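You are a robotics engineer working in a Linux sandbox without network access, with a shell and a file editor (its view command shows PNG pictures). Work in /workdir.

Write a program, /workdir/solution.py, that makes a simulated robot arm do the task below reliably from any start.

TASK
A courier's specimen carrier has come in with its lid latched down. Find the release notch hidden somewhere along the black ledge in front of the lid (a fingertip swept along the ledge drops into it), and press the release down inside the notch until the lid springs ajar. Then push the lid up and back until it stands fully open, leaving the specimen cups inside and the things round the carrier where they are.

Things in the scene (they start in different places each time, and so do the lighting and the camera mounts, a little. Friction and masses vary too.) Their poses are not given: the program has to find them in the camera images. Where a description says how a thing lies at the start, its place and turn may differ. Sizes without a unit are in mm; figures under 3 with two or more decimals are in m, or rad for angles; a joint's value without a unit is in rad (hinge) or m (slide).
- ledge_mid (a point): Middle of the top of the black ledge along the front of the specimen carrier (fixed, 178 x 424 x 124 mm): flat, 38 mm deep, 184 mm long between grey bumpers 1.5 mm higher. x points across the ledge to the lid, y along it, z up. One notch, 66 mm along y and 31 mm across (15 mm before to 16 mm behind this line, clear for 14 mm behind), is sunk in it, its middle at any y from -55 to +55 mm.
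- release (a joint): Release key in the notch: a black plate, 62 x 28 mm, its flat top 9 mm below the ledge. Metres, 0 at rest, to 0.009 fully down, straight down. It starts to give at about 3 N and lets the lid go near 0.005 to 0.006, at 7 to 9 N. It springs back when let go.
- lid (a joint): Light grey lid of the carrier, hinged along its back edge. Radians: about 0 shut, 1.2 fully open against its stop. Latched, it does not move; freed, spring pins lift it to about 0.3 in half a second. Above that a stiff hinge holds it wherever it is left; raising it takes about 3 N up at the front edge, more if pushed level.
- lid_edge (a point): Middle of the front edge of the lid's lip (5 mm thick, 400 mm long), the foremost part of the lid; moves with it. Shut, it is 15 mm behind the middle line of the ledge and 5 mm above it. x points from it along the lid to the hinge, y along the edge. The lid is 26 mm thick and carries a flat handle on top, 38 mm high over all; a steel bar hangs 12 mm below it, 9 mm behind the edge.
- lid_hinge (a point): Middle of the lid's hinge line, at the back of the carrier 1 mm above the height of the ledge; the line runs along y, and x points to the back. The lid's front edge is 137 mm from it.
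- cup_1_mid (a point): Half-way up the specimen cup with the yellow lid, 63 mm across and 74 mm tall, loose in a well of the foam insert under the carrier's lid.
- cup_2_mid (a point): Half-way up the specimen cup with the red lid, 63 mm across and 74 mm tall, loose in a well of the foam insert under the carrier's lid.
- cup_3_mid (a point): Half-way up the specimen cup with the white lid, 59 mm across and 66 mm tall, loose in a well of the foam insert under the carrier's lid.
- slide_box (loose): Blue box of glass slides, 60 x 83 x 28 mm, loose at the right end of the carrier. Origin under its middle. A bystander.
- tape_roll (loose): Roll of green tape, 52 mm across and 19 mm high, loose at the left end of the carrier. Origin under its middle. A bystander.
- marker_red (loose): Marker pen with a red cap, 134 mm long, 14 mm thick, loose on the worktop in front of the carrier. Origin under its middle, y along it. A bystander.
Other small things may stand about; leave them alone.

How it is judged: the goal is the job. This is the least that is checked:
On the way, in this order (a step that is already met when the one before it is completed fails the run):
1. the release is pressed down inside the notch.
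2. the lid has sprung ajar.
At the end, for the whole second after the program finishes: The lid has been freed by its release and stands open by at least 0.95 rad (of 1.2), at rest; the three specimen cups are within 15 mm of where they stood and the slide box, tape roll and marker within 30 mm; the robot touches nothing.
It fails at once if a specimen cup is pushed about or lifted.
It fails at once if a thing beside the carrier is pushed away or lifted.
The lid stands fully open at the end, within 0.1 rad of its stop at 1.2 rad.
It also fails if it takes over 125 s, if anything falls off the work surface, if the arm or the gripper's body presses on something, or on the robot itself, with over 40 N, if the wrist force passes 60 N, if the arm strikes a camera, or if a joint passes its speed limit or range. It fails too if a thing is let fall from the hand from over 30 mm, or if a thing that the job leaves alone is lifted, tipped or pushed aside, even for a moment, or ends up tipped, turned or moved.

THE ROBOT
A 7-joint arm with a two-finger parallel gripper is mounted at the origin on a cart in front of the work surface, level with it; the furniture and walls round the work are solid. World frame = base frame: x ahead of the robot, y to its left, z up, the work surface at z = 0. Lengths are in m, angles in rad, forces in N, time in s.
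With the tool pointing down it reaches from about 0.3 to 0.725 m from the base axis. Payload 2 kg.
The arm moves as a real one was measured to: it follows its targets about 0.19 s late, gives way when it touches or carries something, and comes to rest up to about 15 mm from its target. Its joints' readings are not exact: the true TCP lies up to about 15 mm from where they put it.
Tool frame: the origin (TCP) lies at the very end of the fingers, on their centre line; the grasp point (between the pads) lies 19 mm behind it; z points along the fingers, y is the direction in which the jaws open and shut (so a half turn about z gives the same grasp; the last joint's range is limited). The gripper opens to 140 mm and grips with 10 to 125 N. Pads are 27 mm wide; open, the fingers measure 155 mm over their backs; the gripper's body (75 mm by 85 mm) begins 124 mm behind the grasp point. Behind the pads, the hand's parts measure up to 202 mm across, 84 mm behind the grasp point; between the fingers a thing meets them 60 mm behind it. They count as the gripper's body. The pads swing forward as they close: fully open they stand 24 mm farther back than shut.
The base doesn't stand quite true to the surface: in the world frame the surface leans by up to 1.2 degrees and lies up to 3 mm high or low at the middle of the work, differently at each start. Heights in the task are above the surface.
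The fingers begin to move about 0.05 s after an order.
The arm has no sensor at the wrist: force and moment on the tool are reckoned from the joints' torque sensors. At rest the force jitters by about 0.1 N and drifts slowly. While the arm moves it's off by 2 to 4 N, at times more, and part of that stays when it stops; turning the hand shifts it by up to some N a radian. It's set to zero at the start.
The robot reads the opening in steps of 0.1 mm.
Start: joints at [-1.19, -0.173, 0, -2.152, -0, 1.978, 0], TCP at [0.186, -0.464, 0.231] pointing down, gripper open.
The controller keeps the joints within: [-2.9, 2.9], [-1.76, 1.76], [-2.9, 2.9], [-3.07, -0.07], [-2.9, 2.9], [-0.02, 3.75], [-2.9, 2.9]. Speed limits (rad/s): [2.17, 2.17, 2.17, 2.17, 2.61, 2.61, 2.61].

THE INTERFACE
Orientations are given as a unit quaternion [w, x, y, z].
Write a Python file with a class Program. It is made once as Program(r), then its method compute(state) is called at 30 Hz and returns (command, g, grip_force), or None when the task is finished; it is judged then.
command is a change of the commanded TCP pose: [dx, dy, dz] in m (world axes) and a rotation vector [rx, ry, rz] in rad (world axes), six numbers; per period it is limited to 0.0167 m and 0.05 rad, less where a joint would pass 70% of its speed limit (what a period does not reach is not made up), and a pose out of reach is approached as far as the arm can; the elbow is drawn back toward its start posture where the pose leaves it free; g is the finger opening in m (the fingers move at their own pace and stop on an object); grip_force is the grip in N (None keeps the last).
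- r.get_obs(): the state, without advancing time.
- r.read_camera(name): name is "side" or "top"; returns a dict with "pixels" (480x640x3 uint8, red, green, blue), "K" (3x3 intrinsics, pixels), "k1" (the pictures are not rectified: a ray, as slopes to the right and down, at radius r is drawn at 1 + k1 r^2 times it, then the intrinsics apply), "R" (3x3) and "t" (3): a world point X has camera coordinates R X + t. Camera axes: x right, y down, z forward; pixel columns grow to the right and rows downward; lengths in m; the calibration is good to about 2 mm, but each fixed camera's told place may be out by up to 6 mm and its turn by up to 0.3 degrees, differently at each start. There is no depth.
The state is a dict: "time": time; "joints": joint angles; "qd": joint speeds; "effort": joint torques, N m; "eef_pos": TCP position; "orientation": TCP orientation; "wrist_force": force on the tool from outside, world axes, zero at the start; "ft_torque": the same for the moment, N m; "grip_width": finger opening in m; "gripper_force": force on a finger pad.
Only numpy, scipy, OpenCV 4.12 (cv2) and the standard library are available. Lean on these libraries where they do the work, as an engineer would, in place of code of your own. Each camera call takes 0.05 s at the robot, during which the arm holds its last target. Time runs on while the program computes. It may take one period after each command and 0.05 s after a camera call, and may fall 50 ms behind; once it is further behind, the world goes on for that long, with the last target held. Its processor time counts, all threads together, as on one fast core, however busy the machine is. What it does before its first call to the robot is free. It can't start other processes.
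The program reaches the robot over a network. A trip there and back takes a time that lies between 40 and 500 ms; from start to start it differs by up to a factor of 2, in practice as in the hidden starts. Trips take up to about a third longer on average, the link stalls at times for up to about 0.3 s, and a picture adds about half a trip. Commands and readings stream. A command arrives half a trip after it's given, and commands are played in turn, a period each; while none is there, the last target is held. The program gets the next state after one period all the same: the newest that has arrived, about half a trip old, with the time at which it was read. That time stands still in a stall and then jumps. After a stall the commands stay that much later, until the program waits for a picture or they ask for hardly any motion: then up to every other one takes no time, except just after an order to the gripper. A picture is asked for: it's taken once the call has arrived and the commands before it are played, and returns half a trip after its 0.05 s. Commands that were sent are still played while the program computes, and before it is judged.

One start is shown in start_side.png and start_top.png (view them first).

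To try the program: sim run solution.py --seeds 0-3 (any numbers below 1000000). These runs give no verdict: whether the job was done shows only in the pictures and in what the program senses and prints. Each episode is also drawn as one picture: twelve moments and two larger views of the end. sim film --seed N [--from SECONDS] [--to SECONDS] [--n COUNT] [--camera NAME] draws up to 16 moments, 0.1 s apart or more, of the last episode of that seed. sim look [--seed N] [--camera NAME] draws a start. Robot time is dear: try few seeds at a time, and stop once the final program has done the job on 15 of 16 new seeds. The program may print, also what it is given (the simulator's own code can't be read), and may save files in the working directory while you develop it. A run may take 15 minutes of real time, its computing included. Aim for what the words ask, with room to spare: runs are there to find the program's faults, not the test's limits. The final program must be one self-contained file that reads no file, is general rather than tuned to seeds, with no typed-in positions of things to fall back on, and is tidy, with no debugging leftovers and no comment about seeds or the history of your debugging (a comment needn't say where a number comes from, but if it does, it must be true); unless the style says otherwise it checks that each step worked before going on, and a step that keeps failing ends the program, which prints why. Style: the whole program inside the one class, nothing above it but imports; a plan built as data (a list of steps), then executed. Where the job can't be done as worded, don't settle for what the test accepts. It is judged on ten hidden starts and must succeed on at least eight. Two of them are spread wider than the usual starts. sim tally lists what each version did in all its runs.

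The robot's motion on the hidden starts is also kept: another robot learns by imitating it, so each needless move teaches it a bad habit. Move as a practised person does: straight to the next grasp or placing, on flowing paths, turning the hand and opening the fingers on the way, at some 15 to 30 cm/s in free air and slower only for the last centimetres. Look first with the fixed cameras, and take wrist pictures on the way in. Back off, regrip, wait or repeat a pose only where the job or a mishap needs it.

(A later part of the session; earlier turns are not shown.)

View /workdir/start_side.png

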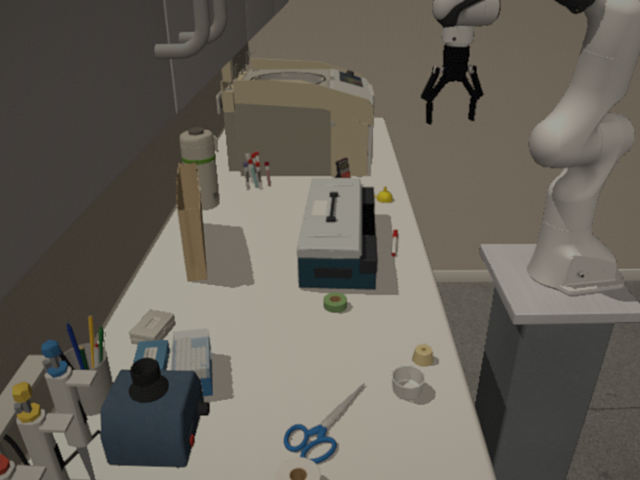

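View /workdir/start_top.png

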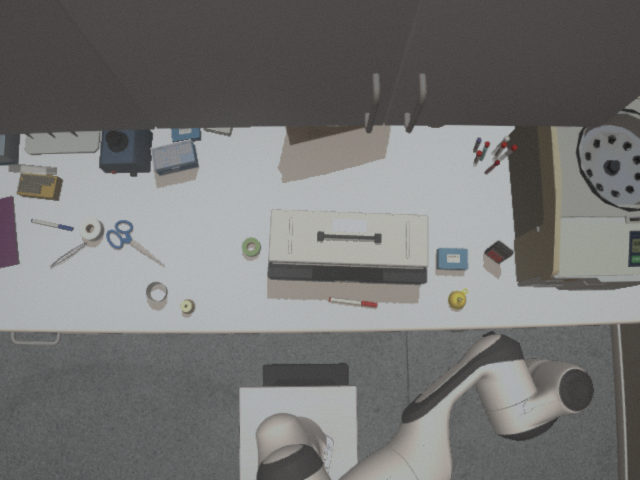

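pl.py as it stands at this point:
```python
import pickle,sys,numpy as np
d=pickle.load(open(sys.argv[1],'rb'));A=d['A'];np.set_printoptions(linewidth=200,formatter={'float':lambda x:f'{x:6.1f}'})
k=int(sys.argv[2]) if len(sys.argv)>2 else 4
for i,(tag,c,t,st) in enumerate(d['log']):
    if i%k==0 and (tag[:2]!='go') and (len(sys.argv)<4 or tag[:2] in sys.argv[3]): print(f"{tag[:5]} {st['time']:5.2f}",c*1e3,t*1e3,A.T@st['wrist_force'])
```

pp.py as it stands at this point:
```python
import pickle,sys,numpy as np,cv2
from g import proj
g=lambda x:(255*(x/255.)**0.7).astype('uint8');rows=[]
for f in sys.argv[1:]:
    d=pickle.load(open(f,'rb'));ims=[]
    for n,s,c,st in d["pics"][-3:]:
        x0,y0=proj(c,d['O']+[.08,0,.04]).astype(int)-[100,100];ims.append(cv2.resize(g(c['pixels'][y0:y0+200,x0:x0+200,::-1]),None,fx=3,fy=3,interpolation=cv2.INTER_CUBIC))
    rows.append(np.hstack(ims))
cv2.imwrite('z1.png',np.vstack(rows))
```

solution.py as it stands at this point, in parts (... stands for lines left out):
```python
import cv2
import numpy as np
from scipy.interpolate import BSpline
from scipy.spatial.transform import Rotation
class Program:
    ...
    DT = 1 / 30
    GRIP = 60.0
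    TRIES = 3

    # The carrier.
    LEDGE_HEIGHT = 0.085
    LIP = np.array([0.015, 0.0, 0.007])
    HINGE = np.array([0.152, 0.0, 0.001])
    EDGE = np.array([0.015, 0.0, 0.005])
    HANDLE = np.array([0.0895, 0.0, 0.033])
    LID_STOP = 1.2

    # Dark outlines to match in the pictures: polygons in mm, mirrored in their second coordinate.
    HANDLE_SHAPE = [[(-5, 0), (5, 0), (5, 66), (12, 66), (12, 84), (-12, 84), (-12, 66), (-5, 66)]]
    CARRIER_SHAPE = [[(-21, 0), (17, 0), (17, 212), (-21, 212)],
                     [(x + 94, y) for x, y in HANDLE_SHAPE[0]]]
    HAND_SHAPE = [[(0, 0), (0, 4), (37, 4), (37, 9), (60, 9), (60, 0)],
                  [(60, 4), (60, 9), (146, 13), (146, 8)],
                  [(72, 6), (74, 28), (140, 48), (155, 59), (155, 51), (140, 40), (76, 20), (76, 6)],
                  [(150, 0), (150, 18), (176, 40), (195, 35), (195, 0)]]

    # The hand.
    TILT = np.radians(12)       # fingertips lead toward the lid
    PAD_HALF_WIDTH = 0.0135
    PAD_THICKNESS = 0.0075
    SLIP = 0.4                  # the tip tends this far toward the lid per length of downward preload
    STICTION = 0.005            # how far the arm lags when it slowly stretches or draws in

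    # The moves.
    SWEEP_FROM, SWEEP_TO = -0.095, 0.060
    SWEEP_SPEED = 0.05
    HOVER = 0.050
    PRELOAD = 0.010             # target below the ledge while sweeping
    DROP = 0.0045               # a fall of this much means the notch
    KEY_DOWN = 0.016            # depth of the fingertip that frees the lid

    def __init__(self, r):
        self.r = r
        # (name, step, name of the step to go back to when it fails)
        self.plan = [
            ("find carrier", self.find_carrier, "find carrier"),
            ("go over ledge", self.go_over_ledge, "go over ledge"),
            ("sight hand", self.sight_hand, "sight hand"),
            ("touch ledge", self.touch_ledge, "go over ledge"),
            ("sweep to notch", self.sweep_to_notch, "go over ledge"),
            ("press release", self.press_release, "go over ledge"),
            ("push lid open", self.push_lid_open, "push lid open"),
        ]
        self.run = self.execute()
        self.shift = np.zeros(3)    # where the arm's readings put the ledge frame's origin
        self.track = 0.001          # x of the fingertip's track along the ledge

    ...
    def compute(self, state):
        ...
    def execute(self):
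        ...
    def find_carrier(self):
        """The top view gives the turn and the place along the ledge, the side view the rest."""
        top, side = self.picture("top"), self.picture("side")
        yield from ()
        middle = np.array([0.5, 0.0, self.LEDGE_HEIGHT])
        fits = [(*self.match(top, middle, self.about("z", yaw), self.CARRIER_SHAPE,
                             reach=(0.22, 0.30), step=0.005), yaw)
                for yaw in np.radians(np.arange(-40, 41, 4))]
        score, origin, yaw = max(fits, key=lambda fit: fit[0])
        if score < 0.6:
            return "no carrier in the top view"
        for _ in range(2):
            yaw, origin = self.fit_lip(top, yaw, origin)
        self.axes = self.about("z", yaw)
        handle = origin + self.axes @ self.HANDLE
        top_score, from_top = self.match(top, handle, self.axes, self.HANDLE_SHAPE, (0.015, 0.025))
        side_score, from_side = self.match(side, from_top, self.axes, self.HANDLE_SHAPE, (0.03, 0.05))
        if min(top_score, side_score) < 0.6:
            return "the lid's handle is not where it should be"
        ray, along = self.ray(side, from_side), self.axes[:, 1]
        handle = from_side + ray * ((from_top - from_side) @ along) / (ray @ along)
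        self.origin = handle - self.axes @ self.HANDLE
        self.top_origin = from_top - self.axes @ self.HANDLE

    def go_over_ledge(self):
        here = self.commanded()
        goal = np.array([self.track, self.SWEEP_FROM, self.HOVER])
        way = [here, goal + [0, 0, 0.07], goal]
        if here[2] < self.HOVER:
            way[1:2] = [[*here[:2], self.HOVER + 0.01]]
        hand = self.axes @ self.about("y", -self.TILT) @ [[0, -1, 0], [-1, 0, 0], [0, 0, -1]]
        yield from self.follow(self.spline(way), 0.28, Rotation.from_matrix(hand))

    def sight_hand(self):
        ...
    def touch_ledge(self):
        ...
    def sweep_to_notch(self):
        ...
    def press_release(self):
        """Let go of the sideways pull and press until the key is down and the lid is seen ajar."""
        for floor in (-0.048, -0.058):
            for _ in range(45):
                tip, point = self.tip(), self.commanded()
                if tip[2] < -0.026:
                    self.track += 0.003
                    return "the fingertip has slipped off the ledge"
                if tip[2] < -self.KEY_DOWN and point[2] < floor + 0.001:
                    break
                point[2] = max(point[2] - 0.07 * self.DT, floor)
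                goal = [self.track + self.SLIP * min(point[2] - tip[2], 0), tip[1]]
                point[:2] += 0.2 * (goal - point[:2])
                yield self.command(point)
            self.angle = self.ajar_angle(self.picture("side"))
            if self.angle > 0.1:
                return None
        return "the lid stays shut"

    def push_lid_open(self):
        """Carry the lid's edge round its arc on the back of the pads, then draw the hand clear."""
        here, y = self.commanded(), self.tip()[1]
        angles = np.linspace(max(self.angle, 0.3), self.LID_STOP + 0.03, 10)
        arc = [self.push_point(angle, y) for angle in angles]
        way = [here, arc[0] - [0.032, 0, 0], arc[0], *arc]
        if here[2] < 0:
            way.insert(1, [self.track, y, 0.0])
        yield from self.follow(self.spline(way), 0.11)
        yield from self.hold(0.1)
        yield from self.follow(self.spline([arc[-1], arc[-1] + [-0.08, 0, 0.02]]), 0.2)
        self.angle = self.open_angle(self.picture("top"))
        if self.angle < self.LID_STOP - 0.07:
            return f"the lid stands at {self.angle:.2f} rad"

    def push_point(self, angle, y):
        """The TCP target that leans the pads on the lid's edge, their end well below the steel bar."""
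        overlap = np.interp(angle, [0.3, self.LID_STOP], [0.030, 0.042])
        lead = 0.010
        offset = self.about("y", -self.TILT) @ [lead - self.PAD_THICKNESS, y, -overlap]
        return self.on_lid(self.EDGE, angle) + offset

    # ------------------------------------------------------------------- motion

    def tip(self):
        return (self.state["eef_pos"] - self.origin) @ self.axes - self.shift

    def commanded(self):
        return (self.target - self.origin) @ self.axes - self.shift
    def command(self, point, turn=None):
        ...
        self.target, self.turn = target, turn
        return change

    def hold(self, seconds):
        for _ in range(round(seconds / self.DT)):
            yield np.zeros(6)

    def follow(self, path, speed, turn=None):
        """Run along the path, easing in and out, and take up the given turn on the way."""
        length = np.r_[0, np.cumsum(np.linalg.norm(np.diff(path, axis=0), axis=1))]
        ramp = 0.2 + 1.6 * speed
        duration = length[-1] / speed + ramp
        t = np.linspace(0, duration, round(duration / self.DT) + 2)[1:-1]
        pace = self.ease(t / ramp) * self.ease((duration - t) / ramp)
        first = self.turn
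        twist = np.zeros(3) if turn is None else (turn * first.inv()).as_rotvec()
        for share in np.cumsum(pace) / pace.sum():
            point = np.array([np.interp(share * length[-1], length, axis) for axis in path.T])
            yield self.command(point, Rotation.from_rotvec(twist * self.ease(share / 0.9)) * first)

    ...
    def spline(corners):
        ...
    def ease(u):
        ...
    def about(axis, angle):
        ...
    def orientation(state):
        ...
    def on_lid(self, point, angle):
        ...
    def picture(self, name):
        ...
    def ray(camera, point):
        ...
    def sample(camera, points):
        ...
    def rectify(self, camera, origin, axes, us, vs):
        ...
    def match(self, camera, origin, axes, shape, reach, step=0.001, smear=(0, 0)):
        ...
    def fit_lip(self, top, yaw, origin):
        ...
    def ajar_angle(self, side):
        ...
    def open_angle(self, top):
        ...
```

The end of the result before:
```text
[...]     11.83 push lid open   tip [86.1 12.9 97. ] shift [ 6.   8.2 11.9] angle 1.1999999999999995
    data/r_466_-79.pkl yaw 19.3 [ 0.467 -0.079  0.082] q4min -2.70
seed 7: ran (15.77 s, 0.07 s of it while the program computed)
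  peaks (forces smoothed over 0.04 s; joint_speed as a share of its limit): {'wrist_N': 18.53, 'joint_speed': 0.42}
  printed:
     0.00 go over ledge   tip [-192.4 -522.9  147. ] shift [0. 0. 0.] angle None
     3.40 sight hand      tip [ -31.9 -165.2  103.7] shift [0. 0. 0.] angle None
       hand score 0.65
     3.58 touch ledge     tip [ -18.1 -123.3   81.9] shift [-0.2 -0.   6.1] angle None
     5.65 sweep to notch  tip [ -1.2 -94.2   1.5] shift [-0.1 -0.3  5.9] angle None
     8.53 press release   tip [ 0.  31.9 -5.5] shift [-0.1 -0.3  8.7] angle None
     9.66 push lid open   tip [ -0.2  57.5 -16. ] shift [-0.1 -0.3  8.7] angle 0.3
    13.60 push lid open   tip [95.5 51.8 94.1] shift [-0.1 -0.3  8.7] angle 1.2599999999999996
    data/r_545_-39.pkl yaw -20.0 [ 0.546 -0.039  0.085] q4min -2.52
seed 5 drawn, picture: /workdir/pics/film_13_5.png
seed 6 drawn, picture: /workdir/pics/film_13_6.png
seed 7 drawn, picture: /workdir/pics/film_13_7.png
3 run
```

```bash
cd /workdir; python pl.py data/r_424_-41.pkl 3 "sw pr pu"; python pl.py data/r_466_-79.pkl 4 "sw pr pu";python pl.py data/r_545_-39.pkl 4 "sw pr pu"; python pp.py data/r_424_-41.pkl data/r_466_-79.pkl data/r_545_-39.pkl
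```

View /workdir/z1.png

```text
sweep  5.54 [  -7.2  -95.5  -20.1] [   0.8  -94.2    1.5] [  -1.6   -0.7    7.9]
sweep  5.62 [  -7.4  -89.8  -16.6] [   0.8  -94.2    1.4] [  -3.3   -0.4   11.1]
sweep  5.74 [  -7.7  -78.3  -11.6] [   0.8  -94.2    1.3] [  -3.7    0.1   14.2]
sweep  5.86 [  -7.9  -67.3   -8.6] [   0.8  -94.1    1.3] [  -4.6    0.4   16.5]
sweep  5.95 [  -7.9  -62.2   -8.5] [   0.8  -94.1    1.3] [  -4.8    1.5   17.4]
sweep  6.03 [  -7.9  -57.2   -8.5] [   0.9  -94.0    1.3] [  -4.8    2.1   18.1]
sweep  6.15 [  -7.9  -52.2   -8.5] [   0.9  -93.8    1.3] [  -3.5   -1.1   14.7]
sweep  6.26 [  -8.0  -47.2   -8.5] [   0.9  -93.4    1.4] [  -2.2   -6.1    8.3]
sweep  6.37 [  -8.1  -42.2   -8.5] [   1.3  -91.6    1.5] [   0.2   -7.5    5.7]
sweep  6.45 [  -8.5  -37.2   -8.5] [   2.2  -86.5    1.4] [   0.9   -5.0    4.9]
sweep  6.55 [  -8.9  -32.2   -8.6] [   2.9  -78.8    0.5] [  -0.3   -7.0    5.5]
sweep  6.65 [  -9.2  -27.2   -8.6] [   3.3  -72.5    0.6] [   1.6   -8.1    5.3]
sweep  6.76 [  -9.5  -22.2   -8.6] [   3.7  -66.1    0.7] [   1.6   -6.5    5.8]
sweep  6.83 [  -9.7  -17.2   -8.6] [   3.9  -62.0    0.7] [   0.5   -6.6    3.6]
sweep  6.92 [ -10.0  -12.2   -9.1] [   4.0  -57.7    0.7] [   0.9   -6.1    4.1]
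sweep  6.99 [ -10.2   -7.2   -9.4] [   4.0  -53.9    0.8] [   0.2   -5.5    3.3]
sweep  7.08 [ -10.4   -2.2   -9.4] [   4.1  -49.6    0.8] [   0.2   -6.4    4.8]
sweep  7.25 [ -10.5    2.8   -9.3] [   3.9  -40.1    0.7] [   0.4   -6.4    4.6]
sweep  7.32 [ -10.3    7.8   -9.2] [   3.1  -35.4   -0.3] [   0.7   -2.5    2.3]
press  7.41 [  -7.8    3.7  -12.3] [  -1.0  -26.0   -6.0] [   0.9   -0.7   -0.4]
press  7.53 [  -5.1   -7.3  -19.3] [  -3.1  -17.8   -8.9] [   1.3   -1.7    2.0]
press  7.65 [  -5.2  -10.9  -26.3] [  -2.9  -13.7   -8.5] [   1.0   -3.5    1.1]
press  7.72 [  -6.6  -11.3  -33.3] [  -2.9  -10.4   -8.5] [  -0.1   -4.3    1.7]
press  7.86 [  -8.8   -8.3  -40.3] [  -2.8   -3.7   -8.4] [   0.7   -4.2    0.6]
press  7.95 [ -11.2   -4.4  -47.3] [  -2.6    1.2   -8.3] [  -0.0   -1.3    1.8]
press  8.05 [ -13.0   -1.2  -48.0] [  -2.5    1.9   -8.5] [   1.1    2.7    4.2]
press  8.17 [ -13.7    0.0  -48.0] [  -2.3    1.0  -10.0] [  -1.4    4.8    7.1]
press  8.23 [ -13.6    0.3  -48.0] [  -2.2    0.5  -12.3] [  -0.9    5.4    8.0]
push   8.34 [ -13.1    0.4  -47.9] [  -2.0    0.8  -17.5] [  -4.8    6.4   18.7]
push   9.12 [ -12.6    0.4  -46.1] [  -1.8    1.4  -17.8] [ -10.2    2.3   28.8]
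push   9.22 [ -11.0    0.5  -40.6] [  -1.8    1.4  -17.8] [ -10.2    2.4   28.6]
push   9.28 [  -8.4    0.5  -31.5] [  -1.8    1.4  -17.8] [ -10.2    2.2   28.6]
push   9.43 [  -5.6    0.6  -21.1] [  -1.7    1.4  -17.7] [ -10.2    2.2   28.9]
push   9.53 [  -2.9    0.7  -10.6] [  -1.8    1.4  -17.8] [ -10.2    2.1   28.8]
push   9.62 [  -0.5    0.7   -0.1] [  -1.8    1.4  -17.7] [ -10.0    2.3   28.3]
push   9.72 [   0.7    0.8   10.6] [  -1.7    1.4  -17.7] [  -9.7    2.3   27.7]
push   9.82 [   6.9    0.8   18.6] [  -1.7    1.4  -17.6] [  -8.7    2.2   23.8]
push   9.93 [  17.6    0.8   20.0] [  -1.5    1.4  -17.3] [  -6.6    2.0   17.4]
push  10.03 [  28.4    0.8   20.0] [  -1.6    1.4  -17.0] [  -1.6    0.2    7.2]
push  10.12 [  35.5    0.8   26.0] [  -1.6    1.4  -15.2] [  -3.7   -0.7    6.6]
push  10.22 [  40.9    0.8   35.3] [  -1.7    1.1  -10.2] [  -2.5   -0.5    2.9]
push  10.31 [  47.1    0.8   44.2] [   0.2    0.7   -4.3] [   1.9   -1.9   -0.2]
push  10.38 [  54.1    0.8   52.4] [   3.5    0.4    2.0] [   0.6   -1.1   -0.6]
push  10.48 [  61.7    0.8   60.0] [   9.6    0.0   10.7] [   0.8    0.3   -1.4]
push  10.60 [  70.1    0.8   66.9] [  19.1   -0.7   19.4] [  -0.1   -1.1   -0.0]
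push  10.67 [  78.9    0.8   73.1] [  23.0   -0.8   21.8] [  -7.2   -3.9    4.4]
push  10.82 [  88.3    0.8   78.5] [  22.6   -1.1   22.5] [  -5.5   -1.0   -0.1]
push  10.92 [  98.1    0.8   83.1] [  23.5   -1.3   25.6] [  -8.1   -1.9    0.0]
push  11.03 [ 108.1    0.8   86.8] [  26.2   -1.6   32.8] [  -9.3   -2.0    0.9]
push  11.11 [ 116.0    0.8   89.3] [  29.3   -1.9   39.8] [  -9.6   -1.2   -0.1]
push  11.22 [ 120.2    0.8   90.6] [  33.1   -2.3   48.6] [ -11.6   -2.8    2.7]
push  11.32 [ 121.2    0.8   90.9] [  37.4   -2.6   56.8] [ -12.9   -2.0    4.5]
push  11.41 [ 121.2    0.8   90.9] [  42.4   -2.9   64.8] [ -15.4   -0.8    6.8]
push  11.53 [ 120.3    0.8   91.1] [  51.0   -3.2   76.1] [ -18.1   -0.1    9.6]
push  11.62 [ 115.9    0.8   92.2] [  62.4   -3.4   87.3] [ -11.2   -1.0    7.5]
push  11.72 [ 106.7    0.8   94.5] [  78.7   -2.6   95.9] [  -6.4   -1.9    3.9]
push  11.82 [  92.6    0.8   98.0] [  92.7   -1.2   98.2] [ -21.4   -2.7   17.5]
push  11.92 [  75.3    0.8  102.4] [  92.3   -1.4   96.0] [ -15.4   -0.6   10.9]
push  12.02 [  59.8    0.8  106.2] [  92.3   -1.4   95.3] [ -14.3   -0.3   11.1]
push  12.09 [  48.9    0.8  109.0] [  92.3   -1.4   95.4] [ -13.9   -0.5    9.7]
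push  12.22 [  43.0    0.8  110.4] [  92.3   -1.4   95.4] [ -12.0   -0.3    7.7]
push  12.29 [  41.2    0.8  110.9] [  92.1   -1.4   95.3] [ -11.8   -0.9    8.3]
sweep  4.90 [  -8.6 -102.9  -19.0] [  -1.7 -101.0    1.5] [  -3.5    3.8    9.1]
sweep  5.04 [  -7.9  -93.8  -14.3] [  -1.7 -101.0    1.3] [  -4.6    4.8   12.8]
sweep  5.16 [  -7.0  -77.8   -9.1] [  -1.7 -101.0    1.3] [  -4.6    5.1   14.5]
sweep  5.29 [  -6.9  -69.6   -8.5] [  -1.7 -100.9    1.3] [  -4.8    4.7   15.0]
sweep  5.41 [  -7.0  -62.9   -8.5] [  -1.6 -100.6    1.4] [  -4.7    1.9   11.9]
sweep  5.58 [  -7.1  -56.3   -8.5] [  -1.2  -99.7    1.5] [  -3.7   -7.3    7.0]
sweep  5.70 [  -7.6  -49.6   -8.5] [   0.0  -95.4    1.4] [  -1.3   -5.1    5.3]
sweep  5.81 [  -8.0  -42.9   -8.6] [   1.1  -87.0    0.1] [  -4.6   -4.3    5.3]
sweep  5.95 [  -8.5  -36.3   -8.6] [   2.1  -79.6    0.2] [  -0.2   -4.0    3.0]
sweep  6.08 [  -8.8  -29.6   -8.6] [   2.6  -72.6    0.2] [   0.0   -4.4    5.6]
sweep  6.22 [  -9.0  -22.9   -9.8] [   2.7  -65.5    0.2] [   0.8   -4.4    5.2]
sweep  6.36 [  -9.0  -16.3   -9.8] [   2.5  -58.7    0.2] [  -0.4   -4.1    4.3]
sweep  6.50 [  -9.1   -9.6   -9.8] [   2.3  -51.6    0.3] [  -0.9   -5.0    3.8]
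sweep  6.63 [  -9.2   -2.9   -9.8] [   2.3  -45.3    0.3] [  -1.3   -5.4    4.4]
sweep  6.77 [  -9.3    3.7   -9.8] [   2.3  -39.6    0.3] [   0.3   -4.7    4.4]
sweep  6.90 [  -9.4   10.4   -9.7] [   2.4  -33.0    0.2] [  -0.5   -5.8    5.4]
sweep  7.02 [  -9.6   17.1   -9.7] [   2.6  -26.8    0.2] [  -1.5   -4.4    6.4]
sweep  7.15 [  -9.8   23.7   -9.7] [   2.7  -19.5    0.0] [  -0.9   -5.7    5.4]
press  7.30 [  -7.7   21.9  -12.3] [  -0.2   -5.6   -5.4] [  -0.8    1.2    1.7]
press  7.42 [  -4.8   10.3  -21.7] [  -1.8    4.1   -9.5] [   1.1   -2.5    2.5]
press  7.56 [  -5.9    9.0  -31.0] [  -1.8    9.9   -8.7] [   0.6   -3.1    2.2]
press  7.70 [  -8.6   11.9  -40.3] [  -1.9   16.8   -8.8] [   0.1    1.0    3.7]
press  7.83 [ -11.7   14.6  -48.0] [  -2.0   16.5   -9.5] [   1.2    5.0    5.5]
press  7.97 [ -12.7   15.7  -48.0] [  -1.8   16.5  -13.5] [  -1.9    6.0   10.1]
push   8.52 [ -12.4   15.9  -47.1] [  -1.7   17.0  -18.2] [  -7.2    6.8   24.6]
push   8.66 [ -10.5   16.0  -40.6] [  -1.7   17.0  -18.2] [  -7.3    6.9   24.7]
push   8.80 [  -7.1   16.1  -28.1] [  -1.7   17.0  -18.2] [  -7.3    7.1   24.5]
push   8.93 [  -3.5   16.3  -14.1] [  -1.6   17.0  -18.1] [  -6.9    6.3   22.8]
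push   9.07 [  -0.3   16.5   -0.1] [  -1.5   16.9  -17.8] [  -5.5    5.7   16.6]
push   9.16 [   1.8   16.5   14.1] [  -1.3   16.9  -17.6] [  -5.1    4.1   11.2]
push   9.33 [  12.1   16.5   22.9] [  -1.3   16.9  -13.8] [  -5.1    0.2    5.9]
push   9.47 [  26.4   16.5   23.4] [   0.2   15.9   -6.2] [  -1.6   -0.7    0.2]
push   9.60 [  37.3   16.5   29.3] [   4.3   14.4    1.5] [  -0.1    0.6   -0.1]
push   9.71 [  45.0   16.5   41.5] [   8.5   14.0    9.9] [  -1.7    1.0   -0.1]
push   9.87 [  54.2   16.5   52.6] [  20.5   13.8   22.0] [  -2.9   -0.4   -0.3]
push  10.00 [  64.5   16.5   62.5] [  20.8   13.6   23.2] [  -8.0    0.2   -1.1]
push  10.12 [  76.0   16.5   71.2] [  21.6   13.5   25.9] [ -10.0   -0.8    0.8]
push  10.28 [  88.4   16.5   78.5] [  25.8   13.2   36.5] [ -10.6   -1.8    1.2]
push  10.40 [ 101.5   16.5   84.4] [  30.0   12.9   46.8] [ -15.5   -1.0    3.4]
push  10.48 [ 113.8   16.5   88.6] [  33.9   12.8   54.3] [ -13.4   -0.4    5.6]
push  10.68 [ 120.2   16.5   90.6] [  47.0   12.4   73.4] [ -17.6    0.6    9.4]
push  10.80 [ 121.2   16.5   90.9] [  59.9   12.1   86.8] [ -11.1    0.8    9.0]
push  10.93 [ 120.8   16.5   91.0] [  77.3   12.8   95.5] [  -6.2   -1.8    4.7]
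push  11.07 [ 115.9   16.5   92.2] [  90.9   14.0   96.6] [ -14.7    0.0    9.8]
push  11.19 [ 102.5   16.5   95.5] [  90.8   14.0   96.6] [ -15.6   -0.4   10.3]
push  11.33 [  81.2   16.5  100.9] [  90.7   13.9   96.6] [ -15.3   -0.4   10.7]
push  11.46 [  59.8   16.5  106.2] [  90.6   13.9   96.6] [ -14.7   -0.1   10.5]
push  11.58 [  46.4   16.5  109.6] [  90.5   13.8   96.6] [ -12.3    0.6    9.1]
push  11.70 [  41.5   16.5  110.8] [  89.6   13.9   96.5] [  -2.1   -0.3    2.8]
sweep  5.68 [  -6.0  -93.2  -18.3] [  -1.2  -94.2    1.5] [  -4.2   -1.4   10.6]
sweep  5.82 [  -1.0  -81.4  -12.8] [  -1.2  -94.2    1.4] [  -5.0   -1.0   13.5]
sweep  5.94 [   2.8  -66.2   -8.6] [  -1.2  -94.1    1.4] [  -5.8   -0.9   15.0]
sweep  6.08 [   2.9  -59.4   -8.5] [  -1.3  -94.0    1.4] [  -6.0   -0.9   16.7]
sweep  6.17 [   2.9  -52.7   -8.5] [  -1.2  -93.9    1.5] [  -5.3   -1.7   14.6]
sweep  6.28 [   2.9  -46.0   -8.5] [  -1.2  -93.6    1.6] [  -3.5   -4.8   12.0]
sweep  6.44 [   2.7  -39.4   -8.5] [  -0.6  -89.5    1.8] [   0.1   -6.8    5.4]
sweep  6.62 [   2.3  -32.7   -8.4] [   0.7  -72.9    1.0] [  -0.2   -6.0    7.9]
sweep  6.72 [   2.0  -26.0   -8.4] [   1.4  -66.6    1.2] [  -0.1   -5.6    4.3]
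sweep  6.88 [   1.6  -19.4   -8.4] [   2.2  -60.1    1.4] [   0.5   -6.6    5.6]
sweep  7.01 [   1.3  -12.7   -8.6] [   2.7  -54.1    1.5] [  -0.3   -6.6    5.2]
sweep  7.13 [   1.0   -6.0   -8.8] [   3.0  -47.8    1.7] [   0.1   -6.2    5.6]
sweep  7.26 [   0.7    0.6   -8.7] [   3.2  -41.2    1.8] [   0.3   -6.2    5.9]
sweep  7.40 [   0.4    7.3   -8.5] [   3.5  -34.1    2.0] [  -1.3   -5.8    6.5]
sweep  7.55 [   0.1   14.0   -8.3] [   3.7  -26.8    2.2] [   0.0   -7.9    6.0]
sweep  7.67 [  -0.2   20.6   -8.2] [   3.9  -21.0    2.3] [   0.5   -6.1    7.4]
sweep  7.82 [  -0.5   27.3   -8.1] [   4.2  -14.1    2.5] [   0.5   -5.7    5.9]
sweep  7.94 [  -0.9   34.0   -7.9] [   4.4   -7.6    2.7] [  -0.6   -7.0    5.8]
sweep  8.07 [  -1.2   40.6   -7.7] [   4.6   -0.3    2.8] [   1.5   -6.1    4.3]
sweep  8.19 [  -1.6   47.3   -7.5] [   4.8    6.1    2.8] [  -0.6   -8.1    5.1]
sweep  8.35 [  -2.0   54.0   -7.4] [   5.0   14.8    2.8] [   2.8   -5.8    5.5]
sweep  8.47 [  -1.3   60.6   -7.2] [   2.7   24.8    0.3] [   1.6   -2.5    1.6]
press  8.60 [  -1.5   49.3  -17.0] [  -1.9   38.2   -7.9] [   4.6   -5.1    1.4]
press  8.72 [  -3.7   44.9  -26.3] [  -0.9   43.3   -7.9] [   1.0   -2.8    0.5]
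press  8.88 [  -6.8   47.2  -35.7] [  -1.1   51.1   -7.7] [   1.0   -3.3   -0.0]
press  9.00 [ -10.4   52.2  -45.0] [  -1.3   57.7   -7.5] [   0.2   -6.4    5.1]
press  9.07 [ -13.2   55.2  -48.0] [  -1.1   56.9   -7.9] [  -1.4    2.9    3.8]
press  9.28 [ -13.9   56.2  -48.0] [  -1.1   56.9  -10.5] [  -2.0    1.4    7.5]
press  9.42 [ -13.5   56.7  -48.0] [  -0.8   57.0  -13.0] [  -3.1   -0.5   13.4]
press  9.53 [ -12.9   57.0  -48.0] [  -0.4   57.3  -15.0] [  -3.5   -1.4   17.0]
push   9.66 [ -12.4   57.2  -47.9] [  -0.2   57.5  -16.0] [  -2.7   -2.0   19.1]
push  10.32 [ -11.5   57.2  -44.7] [  -0.2   57.6  -16.1] [  -3.2   -3.0   19.7]
push  10.51 [  -8.8   57.3  -34.7] [  -0.2   57.6  -16.1] [  -3.3   -3.1   19.7]
push  10.62 [  -5.2   57.4  -21.0] [  -0.2   57.6  -16.1] [  -3.1   -2.7   19.8]
push  10.78 [  -2.0   57.4   -6.9] [  -0.2   57.6  -16.1] [  -3.3   -3.1   19.8]
push  10.89 [   0.0   57.5    7.3] [  -0.0   57.6  -15.9] [  -3.1   -2.4   16.5]
push  11.04 [   9.0   57.5   16.1] [   0.2   57.7  -15.5] [  -3.2   -1.3    9.2]
push  11.17 [  23.4   57.5   16.5] [   0.2   57.7  -14.0] [  -2.9   -2.1    7.6]
push  11.32 [  33.9   57.5   22.7] [   0.8   57.4   -5.8] [   1.2   -1.6    0.9]
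push  11.37 [  40.9   57.5   35.3] [   2.1   57.4   -3.2] [   1.6   -2.6   -0.5]
push  11.37 [  49.3   57.5   47.0] [   2.1   57.4   -3.2] [   1.6   -2.6   -0.5]
push  11.71 [  59.1   57.5   57.5] [  20.5   54.7   18.0] [   0.8   -1.4    1.0]
push  11.84 [  70.0   57.5   66.9] [  25.5   54.1   19.6] [  -1.8   -1.8    0.5]
push  11.93 [  82.0   57.5   75.0] [  25.8   54.2   18.8] [  -4.3   -2.1    1.6]
push  12.07 [  94.8   57.5   81.6] [  26.2   53.9   20.8] [  -3.7   -2.6   -1.5]
push  12.19 [ 108.1   57.5   86.7] [  28.6   53.4   27.1] [  -4.0   -2.6   -1.5]
push  12.38 [ 117.9   57.5   89.9] [  35.1   52.6   42.7] [  -8.7   -2.5    1.0]
push  12.52 [ 121.1   57.5   90.9] [  41.9   52.0   55.8] [  -9.2   -1.7    2.9]
push  12.61 [ 121.2   57.5   90.9] [  47.4   51.6   64.4] [  -9.1   -0.9    3.4]
push  12.74 [ 119.3   57.5   91.4] [  57.3   51.1   76.7] [ -11.4   -1.0    5.9]
push  12.92 [ 110.4   57.5   93.6] [  78.6   51.3   91.5] [  -6.5   -2.0    3.6]
push  13.05 [  92.6   57.5   98.0] [  96.5   51.9   95.5] [ -18.6   -1.2   13.6]
push  13.16 [  69.7   57.5  103.8] [  95.9   51.8   94.1] [ -11.7   -2.9    8.9]
push  13.31 [  51.9   57.5  108.2] [  95.7   51.7   94.1] [ -10.6   -3.7    7.7]
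push  13.44 [  43.0   57.5  110.4] [  95.7   51.7   94.1] [ -10.3   -3.9    7.2]
push  13.57 [  41.2   57.5  110.9] [  95.6   51.8   94.1] [  -9.0   -4.8    7.3]
```

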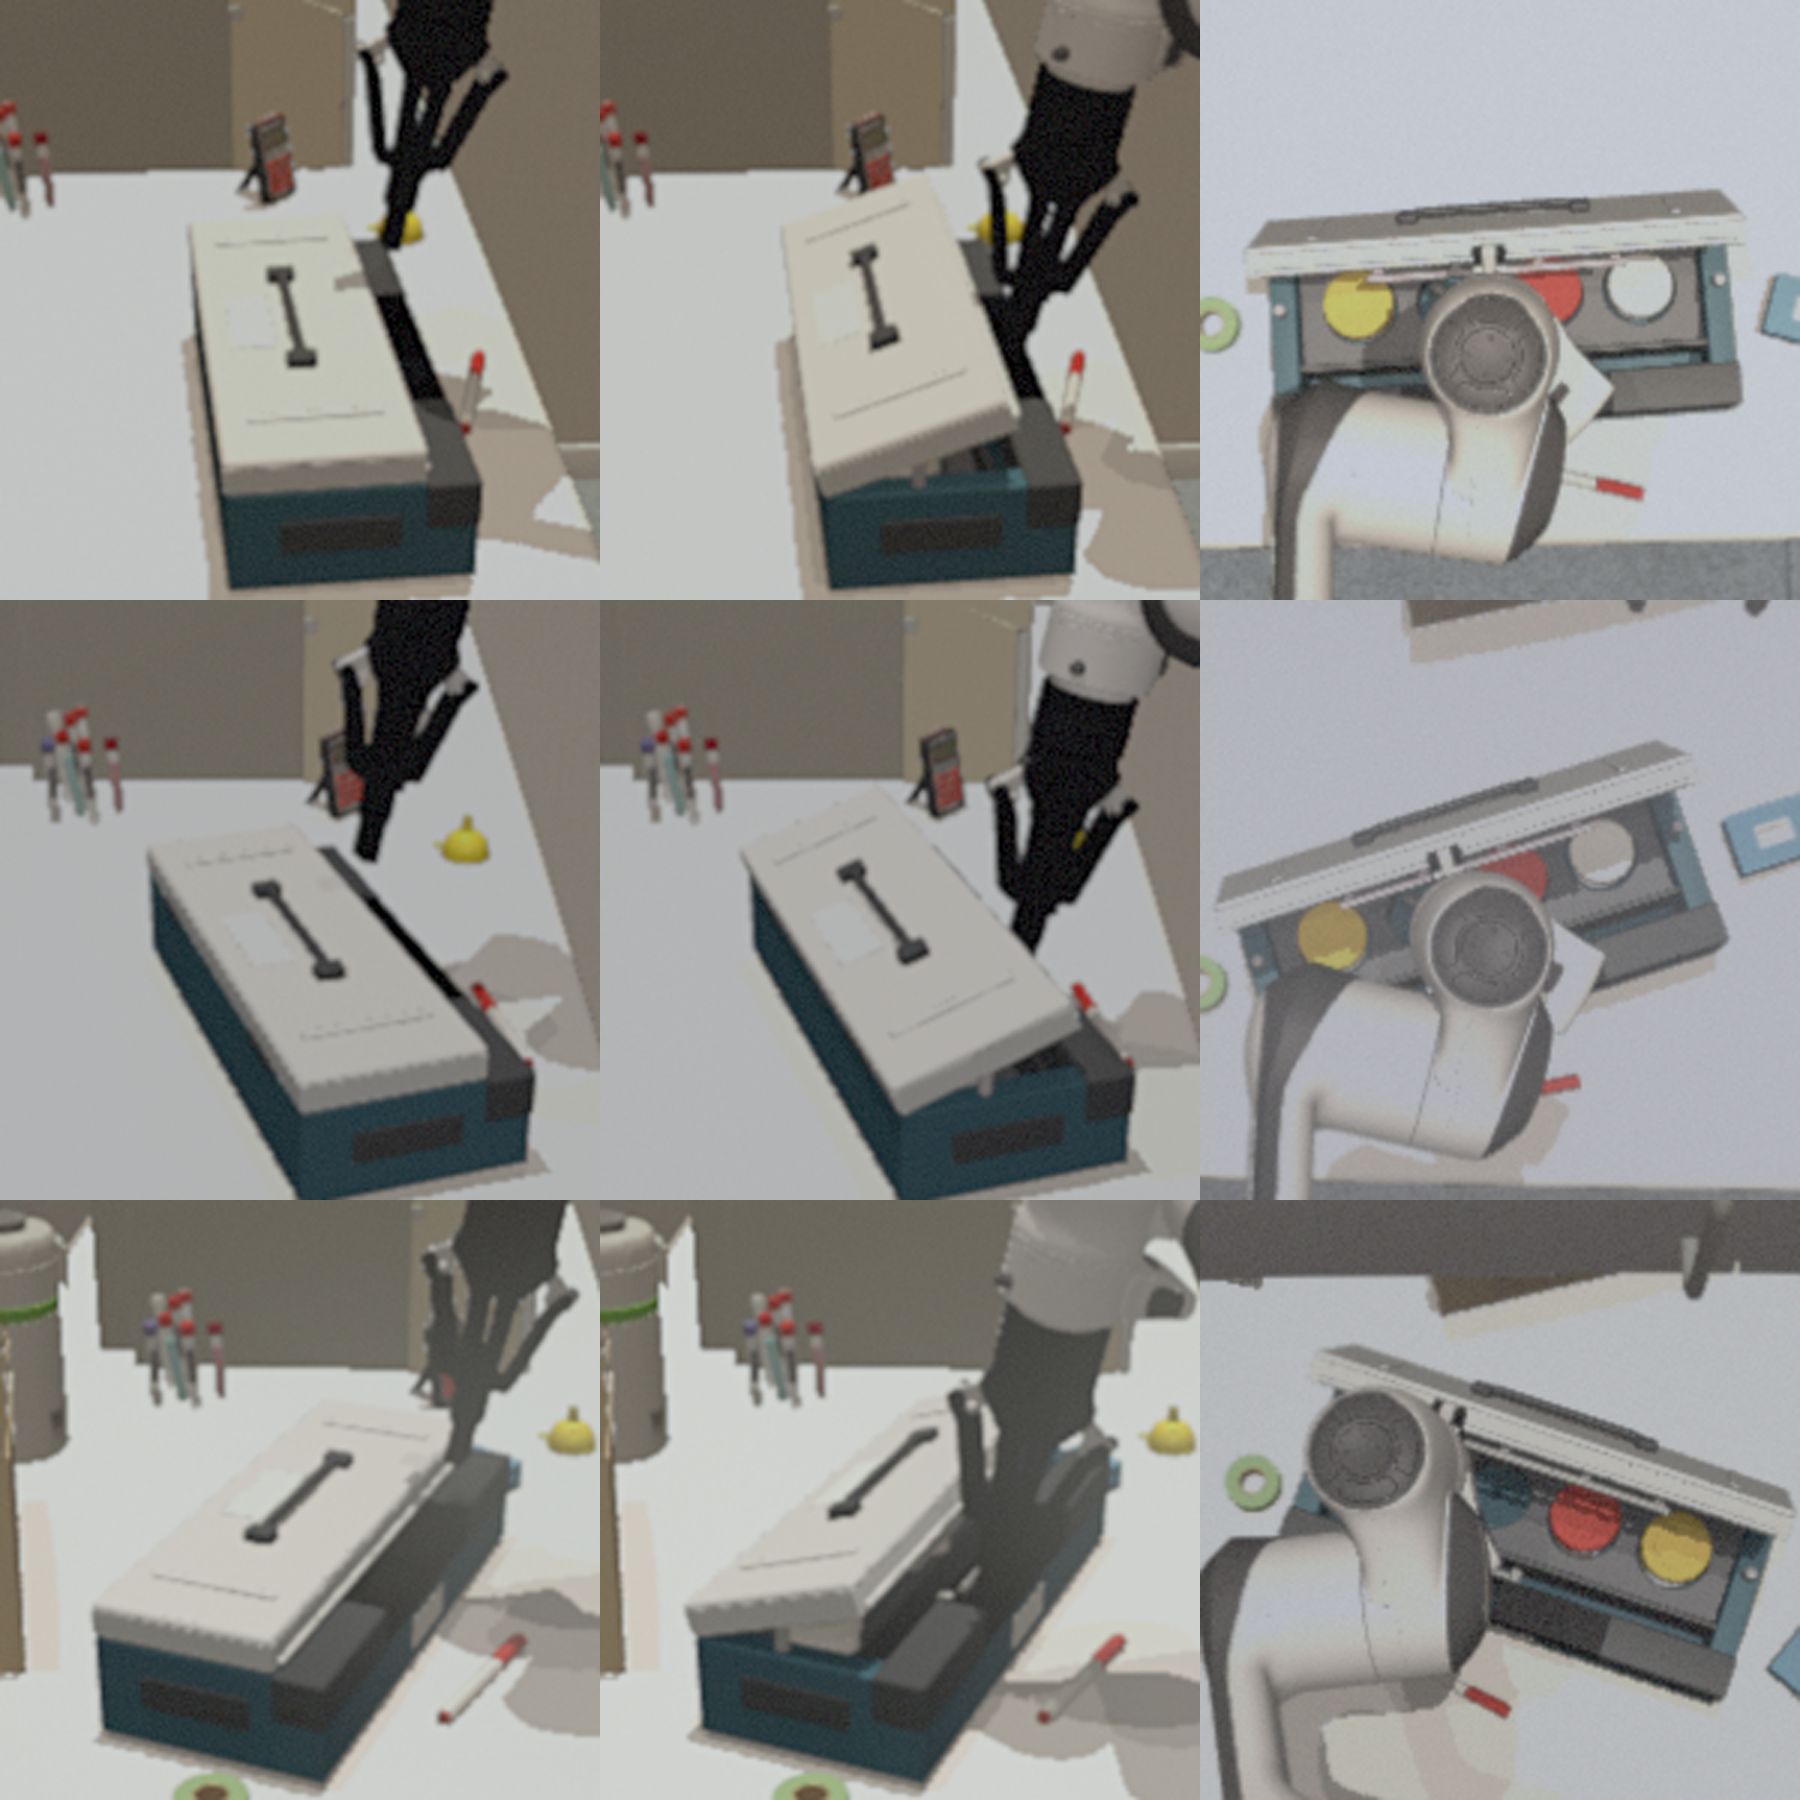

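```bash
cd /workdir; python - <<'E'
s=open('solution.py').read()
def rep(a,b):
    global s
    assert s.count(a)==1,a
    s=s.replace(a,b)
def between(a,b,new):
    global s
    i=s.index(a);j=s.index(b,i);s=s[:i]+new+s[j:]
rep("    HANDLE = np","    BAR = np.array([0.024, 0.0, -0.007])\n    HANDLE = np")
rep("    PAD_THICKNESS = 0.0075\n","")
rep("KEY_DOWN = 0.016 ","KEY_DOWN = 0.015 ")
rep("self.track = 0.001 ","self.track = 0.002 ")
rep("        yield from ()\n","        yield from ()   # this step needs no motion\n")
rep("        for floor in (-0.048, -0.058):\n","""        preload = 0.053 * np.linalg.norm(self.target[:2])   # the arm is softer the farther it reaches
        for floor in (-0.018 - preload, -0.028 - preload):
""")
between("        here = self.commanded()\n        goal","        hand = ",'''        """Swing round the base to above the near end of the ledge, shutting and turning the hand."""
        here = self.commanded()
        goal = np.array([self.track, self.SWEEP_FROM, self.HOVER])
        if np.linalg.norm(goal - here) > 0.25:
            way = [here, (here + goal) / 2 + [0.05, -0.02, 0.03], goal + [0, 0, 0.06], goal]
        else:
            way = [here, [*here[:2], self.HOVER + 0.02], goal + [0, 0, 0.02], goal]
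''')
between("        angles = np.linspace(max(self.angle","        yield from self.hold(0.1)\n",'''        angles = np.linspace(max(self.angle, 0.3), self.LID_STOP + 0.1, 10)
        arc = [self.push_point(angle, y) for angle in angles]
        way = [here, arc[0] - [0.034, 0, 0], arc[0], *arc]
        if here[2] < 0:
            way.insert(1, [self.track, y, 0.0])
        yield from self.follow(self.spline(way), 0.10, ramp=0.6)
''')
between("    def push_point","    # ------------------------------------------------------------------- motion",'''    def push_point(self, angle, y):
        """The TCP target that leans the pads on the lid's edge, their end well below its steel bar."""
        below = np.interp(angle, [0.3, 0.6, self.LID_STOP], [0.017, 0.012, 0.016])
        return self.on_lid(self.BAR, angle) + [0.007, y, -below]

''')
rep("def follow(self, path, speed, turn=None):","def follow(self, path, speed, ramp, turn=None):")
rep("        ramp = 0.2 + 1.6 * speed\n","")
rep("0.28, Rotation.from_matrix(hand))","0.28, ramp=0.65, turn=Rotation.from_matrix(hand))")
rep("[-0.08, 0, 0.02]]), 0.2)","[-0.08, 0, 0.02]]), 0.2, ramp=0.35)")
rep("duration = length[-1] / speed + ramp","duration = max(length[-1] / speed, ramp) + ramp")
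open('solution.py','w').write(s)
E
cat solution.py tail.py > dev.py; sim run dev.py --seeds 0-2; for f in $(ls -t data/r_*|head -3); do python pl.py $f 4 pu; echo; done
```

```text
seed 0: ran (15.54 s, 0.05 s of it while the program computed)
  peaks (forces smoothed over 0.04 s; joint_speed as a share of its limit): {'wrist_N': 18.82, 'joint_speed': 0.4}
  printed:
     0.00 go over ledge   tip [-194.4 -433.6  155.9] shift [0. 0. 0.] angle None
     3.13 sight hand      tip [  -3.4 -140.6  109. ] shift [0. 0. 0.] angle None
       hand score 0.71
     3.31 touch ledge     tip [  -0.3 -104.4   75.9] shift [ 1.4 -0.1 13.5] angle None
     5.25 sweep to notch  tip [  2.1 -99.4   1.5] shift [-0.2  5.9 16.2] angle None
     8.29 press release   tip [-1.1 29.  -5.2] shift [-0.2  5.9 17.6] angle None
     9.23 push lid open   tip [  0.4  55.  -15.2] shift [-0.2  5.9 17.6] angle 0.3
    13.48 push lid open   tip [ 94.2  48.8 104.6] shift [-0.2  5.9 17.6] angle 1.1899999999999995
    data/r_502_-109.pkl yaw -17.5 [ 0.502 -0.11   0.076] q4min -2.56
seed 1: ran (15.42 s, 0.07 s of it while the program computed)
  peaks (forces smoothed over 0.04 s; joint_speed as a share of its limit): {'wrist_N': 21.95, 'joint_speed': 0.28}
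  printed:
     0.00 go over ledge   tip [-331.9 -582.6  145.9] shift [0. 0. 0.] angle None
     4.08 sight hand      tip [ -18.8 -137.2  107.1] shift [0. 0. 0.] angle None
       hand score 0.80
     4.20 touch ledge     tip [ -12.9 -113.1   90.6] shift [ 3.1 -0.   4.7] angle None
     6.23 sweep to notch  tip [  0.5 -96.1   1.5] shift [3.2 1.2 5.3] angle None
     8.07 press release   tip [ -0.8 -25.1  -5.2] shift [3.2 1.2 5.9] angle None
     8.97 push lid open   tip [ -1.2  -0.3 -15.7] shift [3.2 1.2 5.9] angle 0.36
    13.29 push lid open   tip [ 93.5  -6.5 107.2] shift [3.2 1.2 5.9] angle 1.2099999999999995
    data/r_514_120.pkl yaw 0.4 [0.514 0.12  0.086] q4min -2.54
seed 2: ran (14.75 s, 0.07 s of it while the program computed)
  peaks (forces smoothed over 0.04 s; joint_speed as a share of its limit): {'wrist_N': 20.38, 'joint_speed': 0.36}
  printed:
     0.00 go over ledge   tip [-249.2 -432.4  160.8] shift [0. 0. 0.] angle None
     3.11 sight hand      tip [  -3.4 -110.7   96.4] shift [0. 0. 0.] angle None
       hand score 0.73
     3.23 touch ledge     tip [  5.8 -94.9  64.4] shift [-6.3 -0.3 16.1] angle None
     5.03 sweep to notch  tip [  1.  -95.7   1.5] shift [-6.7  2.4 17.3] angle None
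     7.67 press release   tip [ 1.4 13.7 -4.6] shift [-6.7  2.4 18.7] angle None
     8.61 push lid open   tip [ -1.3  37.2 -15.3] shift [-6.7  2.4 18.7] angle 0.3
    12.82 push lid open   tip [ 91.   33.4 105.2] shift [-6.7  2.4 18.7] angle 1.1899999999999995
    data/r_516_-90.pkl yaw -11.4 [ 0.516 -0.09   0.071] q4min -2.58
seed 0 drawn, picture: /workdir/pics/film_16_0.png
seed 1 drawn, picture: /workdir/pics/film_16_1.png
seed 2 drawn, picture: /workdir/pics/film_16_2.png
3 run
push   8.61 [ -11.3   36.8  -45.5] [  -1.3   37.2  -15.3] [  -4.3    0.2   15.5]
push   9.24 [ -10.9   36.8  -44.2] [  -0.8   37.6  -17.4] [  -4.1   -2.3   17.5]
push   9.42 [  -9.5   36.9  -39.5] [  -0.8   37.6  -17.4] [  -4.3   -2.4   17.6]
push   9.56 [  -7.1   36.9  -30.7] [  -0.8   37.6  -17.4] [  -4.2   -2.4   17.7]
push   9.62 [  -3.8   37.0  -18.7] [  -0.8   37.6  -17.4] [  -4.2   -2.2   17.5]
push   9.83 [  -0.7   37.1   -5.9] [  -0.7   37.6  -17.3] [  -3.6   -2.0   15.0]
push   9.95 [   1.2   37.2    7.2] [  -0.7   37.6  -17.2] [  -3.4   -2.1   13.1]
push  10.10 [  10.9   37.2   13.9] [  -0.4   37.6  -16.8] [  -2.8   -2.2    6.7]
push  10.17 [  24.2   37.2   14.2] [  -0.4   37.6  -16.4] [  -2.6   -2.1    5.1]
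push  10.37 [  35.1   37.2   17.1] [  -0.3   37.2   -7.1] [  -1.2   -2.7   -1.2]
push  10.46 [  38.7   37.2   29.8] [   3.3   37.0   -0.6] [  -1.4   -1.1   -0.8]
push  10.63 [  43.3   37.2   42.3] [  13.2   36.4   11.4] [   0.3   -0.9   -1.1]
push  10.74 [  49.1   37.2   54.1] [  21.1   36.3   17.0] [  -0.4   -2.5   -0.9]
push  10.87 [  56.5   37.2   65.1] [  24.5   36.3   18.1] [  -6.8   -3.3    0.0]
push  11.03 [  65.3   37.2   74.9] [  25.1   35.9   21.6] [  -4.8   -3.3   -3.0]
push  11.16 [  75.2   37.2   83.7] [  28.0   35.5   29.0] [  -6.0   -1.4   -1.4]
push  11.29 [  86.0   37.2   91.4] [  32.2   35.1   39.1] [  -7.0   -1.7   -0.3]
push  11.43 [  97.4   37.2   97.7] [  37.3   34.7   50.2] [  -9.4   -2.4   -0.1]
push  11.55 [ 107.4   37.2  102.2] [  44.6   34.3   62.6] [  -8.3   -2.5    0.1]
push  11.69 [ 113.9   37.2  104.9] [  56.8   34.0   78.0] [  -4.9   -3.4    0.8]
push  11.82 [ 116.7   37.2  106.1] [  68.5   33.8   89.0] [  -5.6   -2.8    1.5]
push  11.95 [ 117.1   37.2  106.2] [  80.9   33.5   98.0] [  -4.6   -2.3    2.9]
push  12.08 [ 116.4   37.2  106.4] [  92.9   33.4  104.6] [  -8.9   -3.9    0.6]
push  12.22 [ 107.3   37.2  108.6] [  92.4   33.1  104.4] [ -10.2   -2.9    4.0]
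push  12.36 [  86.3   37.2  113.9] [  92.4   33.1  104.5] [  -9.8   -2.9    3.6]
push  12.50 [  61.8   37.2  120.0] [  92.4   33.0  104.5] [ -10.1   -3.5    3.5]
push  12.57 [  43.4   37.2  124.6] [  92.3   33.0  104.5] [  -9.8   -3.5    3.4]
push  12.77 [  37.2   37.2  126.2] [  91.6   33.1  104.5] [  -2.8   -3.3   -0.7]

push   8.97 [ -11.6   -0.6  -46.4] [  -1.2   -0.3  -15.7] [  -5.0    5.0    8.1]
push   9.69 [ -11.3   -0.6  -45.1] [  -1.1    0.3  -18.2] [  -6.8   -0.1   20.3]
push   9.88 [  -9.9   -0.6  -40.4] [  -1.1    0.3  -18.2] [  -7.1   -0.0   20.4]
push  10.03 [  -7.4   -0.5  -31.6] [  -1.1    0.3  -18.2] [  -7.2   -0.2   20.3]
push  10.15 [  -4.1   -0.4  -19.6] [  -1.1    0.3  -18.2] [  -7.1   -0.1   20.4]
push  10.31 [  -0.9   -0.3   -6.8] [  -1.1    0.3  -18.2] [  -7.0   -0.1   19.9]
push  10.40 [   1.7   -0.3    6.2] [  -1.1    0.3  -18.1] [  -6.3   -0.1   18.5]
push  10.57 [   5.1   -0.3   18.6] [  -1.0    0.3  -17.9] [  -3.9    1.0   12.3]
push  10.68 [  17.5   -0.3   22.6] [  -0.7    0.4  -17.6] [  -4.8    0.7    8.2]
push  10.82 [  30.7   -0.3   22.6] [  -0.7    0.4  -14.9] [  -5.0    2.1    7.3]
push  10.97 [  38.7   -0.3   29.8] [   0.9    0.0   -5.9] [  -1.9    1.7    0.2]
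push  11.11 [  43.2   -0.3   42.2] [   6.6   -1.8    4.2] [  -1.9    0.4   -2.3]
push  11.22 [  49.0   -0.3   54.1] [  12.4   -3.1   13.3] [  -3.2   -2.0   -0.6]
push  11.36 [  56.5   -0.3   65.0] [  21.3   -4.0   22.6] [  -0.7    0.1   -0.7]
push  11.51 [  65.3   -0.3   74.9] [  24.0   -4.4   24.9] [  -6.4    0.1    0.0]
push  11.60 [  75.2   -0.3   83.7] [  24.0   -4.6   25.5] [  -7.4    0.8   -2.2]
push  11.74 [  85.9   -0.3   91.4] [  26.3   -4.9   31.5] [  -7.8    0.9   -1.8]
push  11.91 [  97.4   -0.3   97.7] [  31.8   -5.2   44.5] [  -8.8    0.7   -1.4]
push  12.04 [ 107.4   -0.3  102.2] [  37.6   -5.5   56.5] [  -9.8   -0.5    1.0]
push  12.18 [ 113.9   -0.3  104.9] [  46.4   -5.8   70.2] [  -9.2    0.8    0.3]
push  12.31 [ 116.7   -0.3  106.1] [  57.6   -6.0   83.4] [  -8.6   -0.2    3.6]
push  12.43 [ 117.1   -0.3  106.2] [  69.5   -6.2   94.2] [ -10.2   -1.4    6.3]
push  12.55 [ 116.4   -0.3  106.4] [  81.7   -6.2  102.5] [  -6.1   -0.9    3.6]
push  12.69 [ 107.3   -0.3  108.6] [  93.6   -6.3  107.0] [ -11.7    0.4    4.3]
push  12.84 [  86.3   -0.3  113.9] [  93.7   -6.5  107.1] [ -12.2   -0.5    5.0]
push  12.97 [  61.8   -0.3  120.0] [  93.7   -6.6  107.1] [ -12.1   -0.3    4.7]
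push  13.04 [  43.4   -0.3  124.6] [  93.7   -6.6  107.2] [ -12.1   -0.9    5.1]
push  13.23 [  37.2   -0.3  126.2] [  93.6   -6.5  107.1] [ -11.8   -1.5    5.4]

push   9.23 [ -11.3   54.7  -45.9] [   0.4   55.0  -15.2] [  -0.9    0.5   15.2]
push   9.97 [ -10.9   54.7  -44.6] [   0.9   55.4  -17.0] [   0.1   -2.2   17.5]
push  10.11 [  -9.6   54.7  -39.8] [   0.9   55.4  -17.0] [  -0.1   -2.1   17.6]
push  10.22 [  -7.1   54.8  -31.0] [   0.9   55.4  -17.0] [   0.1   -2.2   17.6]
push  10.36 [  -3.9   54.9  -19.0] [   0.9   55.4  -17.0] [   0.2   -2.2   17.6]
push  10.51 [  -0.7   55.0   -6.1] [   0.9   55.5  -17.0] [   0.1   -1.7   17.0]
push  10.63 [   1.2   55.0    6.9] [   1.0   55.5  -16.8] [   1.0   -1.8   14.5]
push  10.77 [  10.7   55.0   13.8] [   1.2   55.5  -16.5] [   0.5   -1.5   10.0]
push  10.89 [  24.0   55.0   14.2] [   1.2   55.5  -15.6] [   0.3   -0.7    7.4]
push  11.03 [  35.1   55.0   16.9] [   1.3   55.2   -9.0] [   0.3   -0.1    1.9]
push  11.17 [  38.7   55.0   29.7] [   4.6   54.6   -0.7] [   2.7   -1.4   -2.0]
push  11.28 [  43.2   55.0   42.1] [   9.3   53.5    6.1] [   1.5   -1.7   -1.9]
push  11.37 [  49.0   55.0   54.0] [  14.9   52.7   11.9] [   2.3   -1.6    0.6]
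push  11.57 [  56.4   55.0   65.0] [  26.6   52.0   18.3] [  -0.5   -0.4    0.9]
push  11.69 [  65.3   55.0   74.8] [  26.8   51.6   19.9] [  -0.1   -0.7   -2.3]
push  11.82 [  75.1   55.0   83.6] [  29.1   51.3   26.4] [  -1.1   -0.4   -2.4]
push  11.96 [  85.9   55.0   91.3] [  33.1   50.9   36.0] [  -1.8   -0.4   -2.7]
push  12.11 [  97.3   55.0   97.7] [  38.5   50.4   48.2] [  -3.3   -0.2    0.8]
push  12.24 [ 107.4   55.0  102.2] [  46.0   50.1   61.1] [  -3.4   -0.6    0.7]
push  12.35 [ 113.9   55.0  104.9] [  54.7   49.8   72.8] [  -2.1   -0.7    0.8]
push  12.51 [ 116.7   55.0  106.1] [  68.8   49.5   87.0] [  -0.2   -0.2    0.7]
push  12.63 [ 117.1   55.0  106.2] [  79.8   49.3   95.5] [  -2.2   -1.6    1.6]
push  12.73 [ 116.4   55.0  106.4] [  88.8   49.2  101.1] [  -1.7   -1.1    2.5]
push  12.91 [ 107.3   55.0  108.6] [  95.0   48.9  104.4] [  -4.5   -2.5    2.3]
push  12.99 [  86.3   55.0  113.9] [  95.0   48.8  104.5] [  -5.1   -2.9    3.3]
push  13.17 [  61.8   55.0  120.0] [  95.0   48.8  104.5] [  -5.7   -2.0    4.0]
push  13.28 [  43.4   55.0  124.6] [  94.9   48.8  104.5] [  -5.3   -2.8    3.8]
push  13.42 [  37.2   55.0  126.2] [  94.8   48.8  104.5] [  -4.6   -3.1    2.9]
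```

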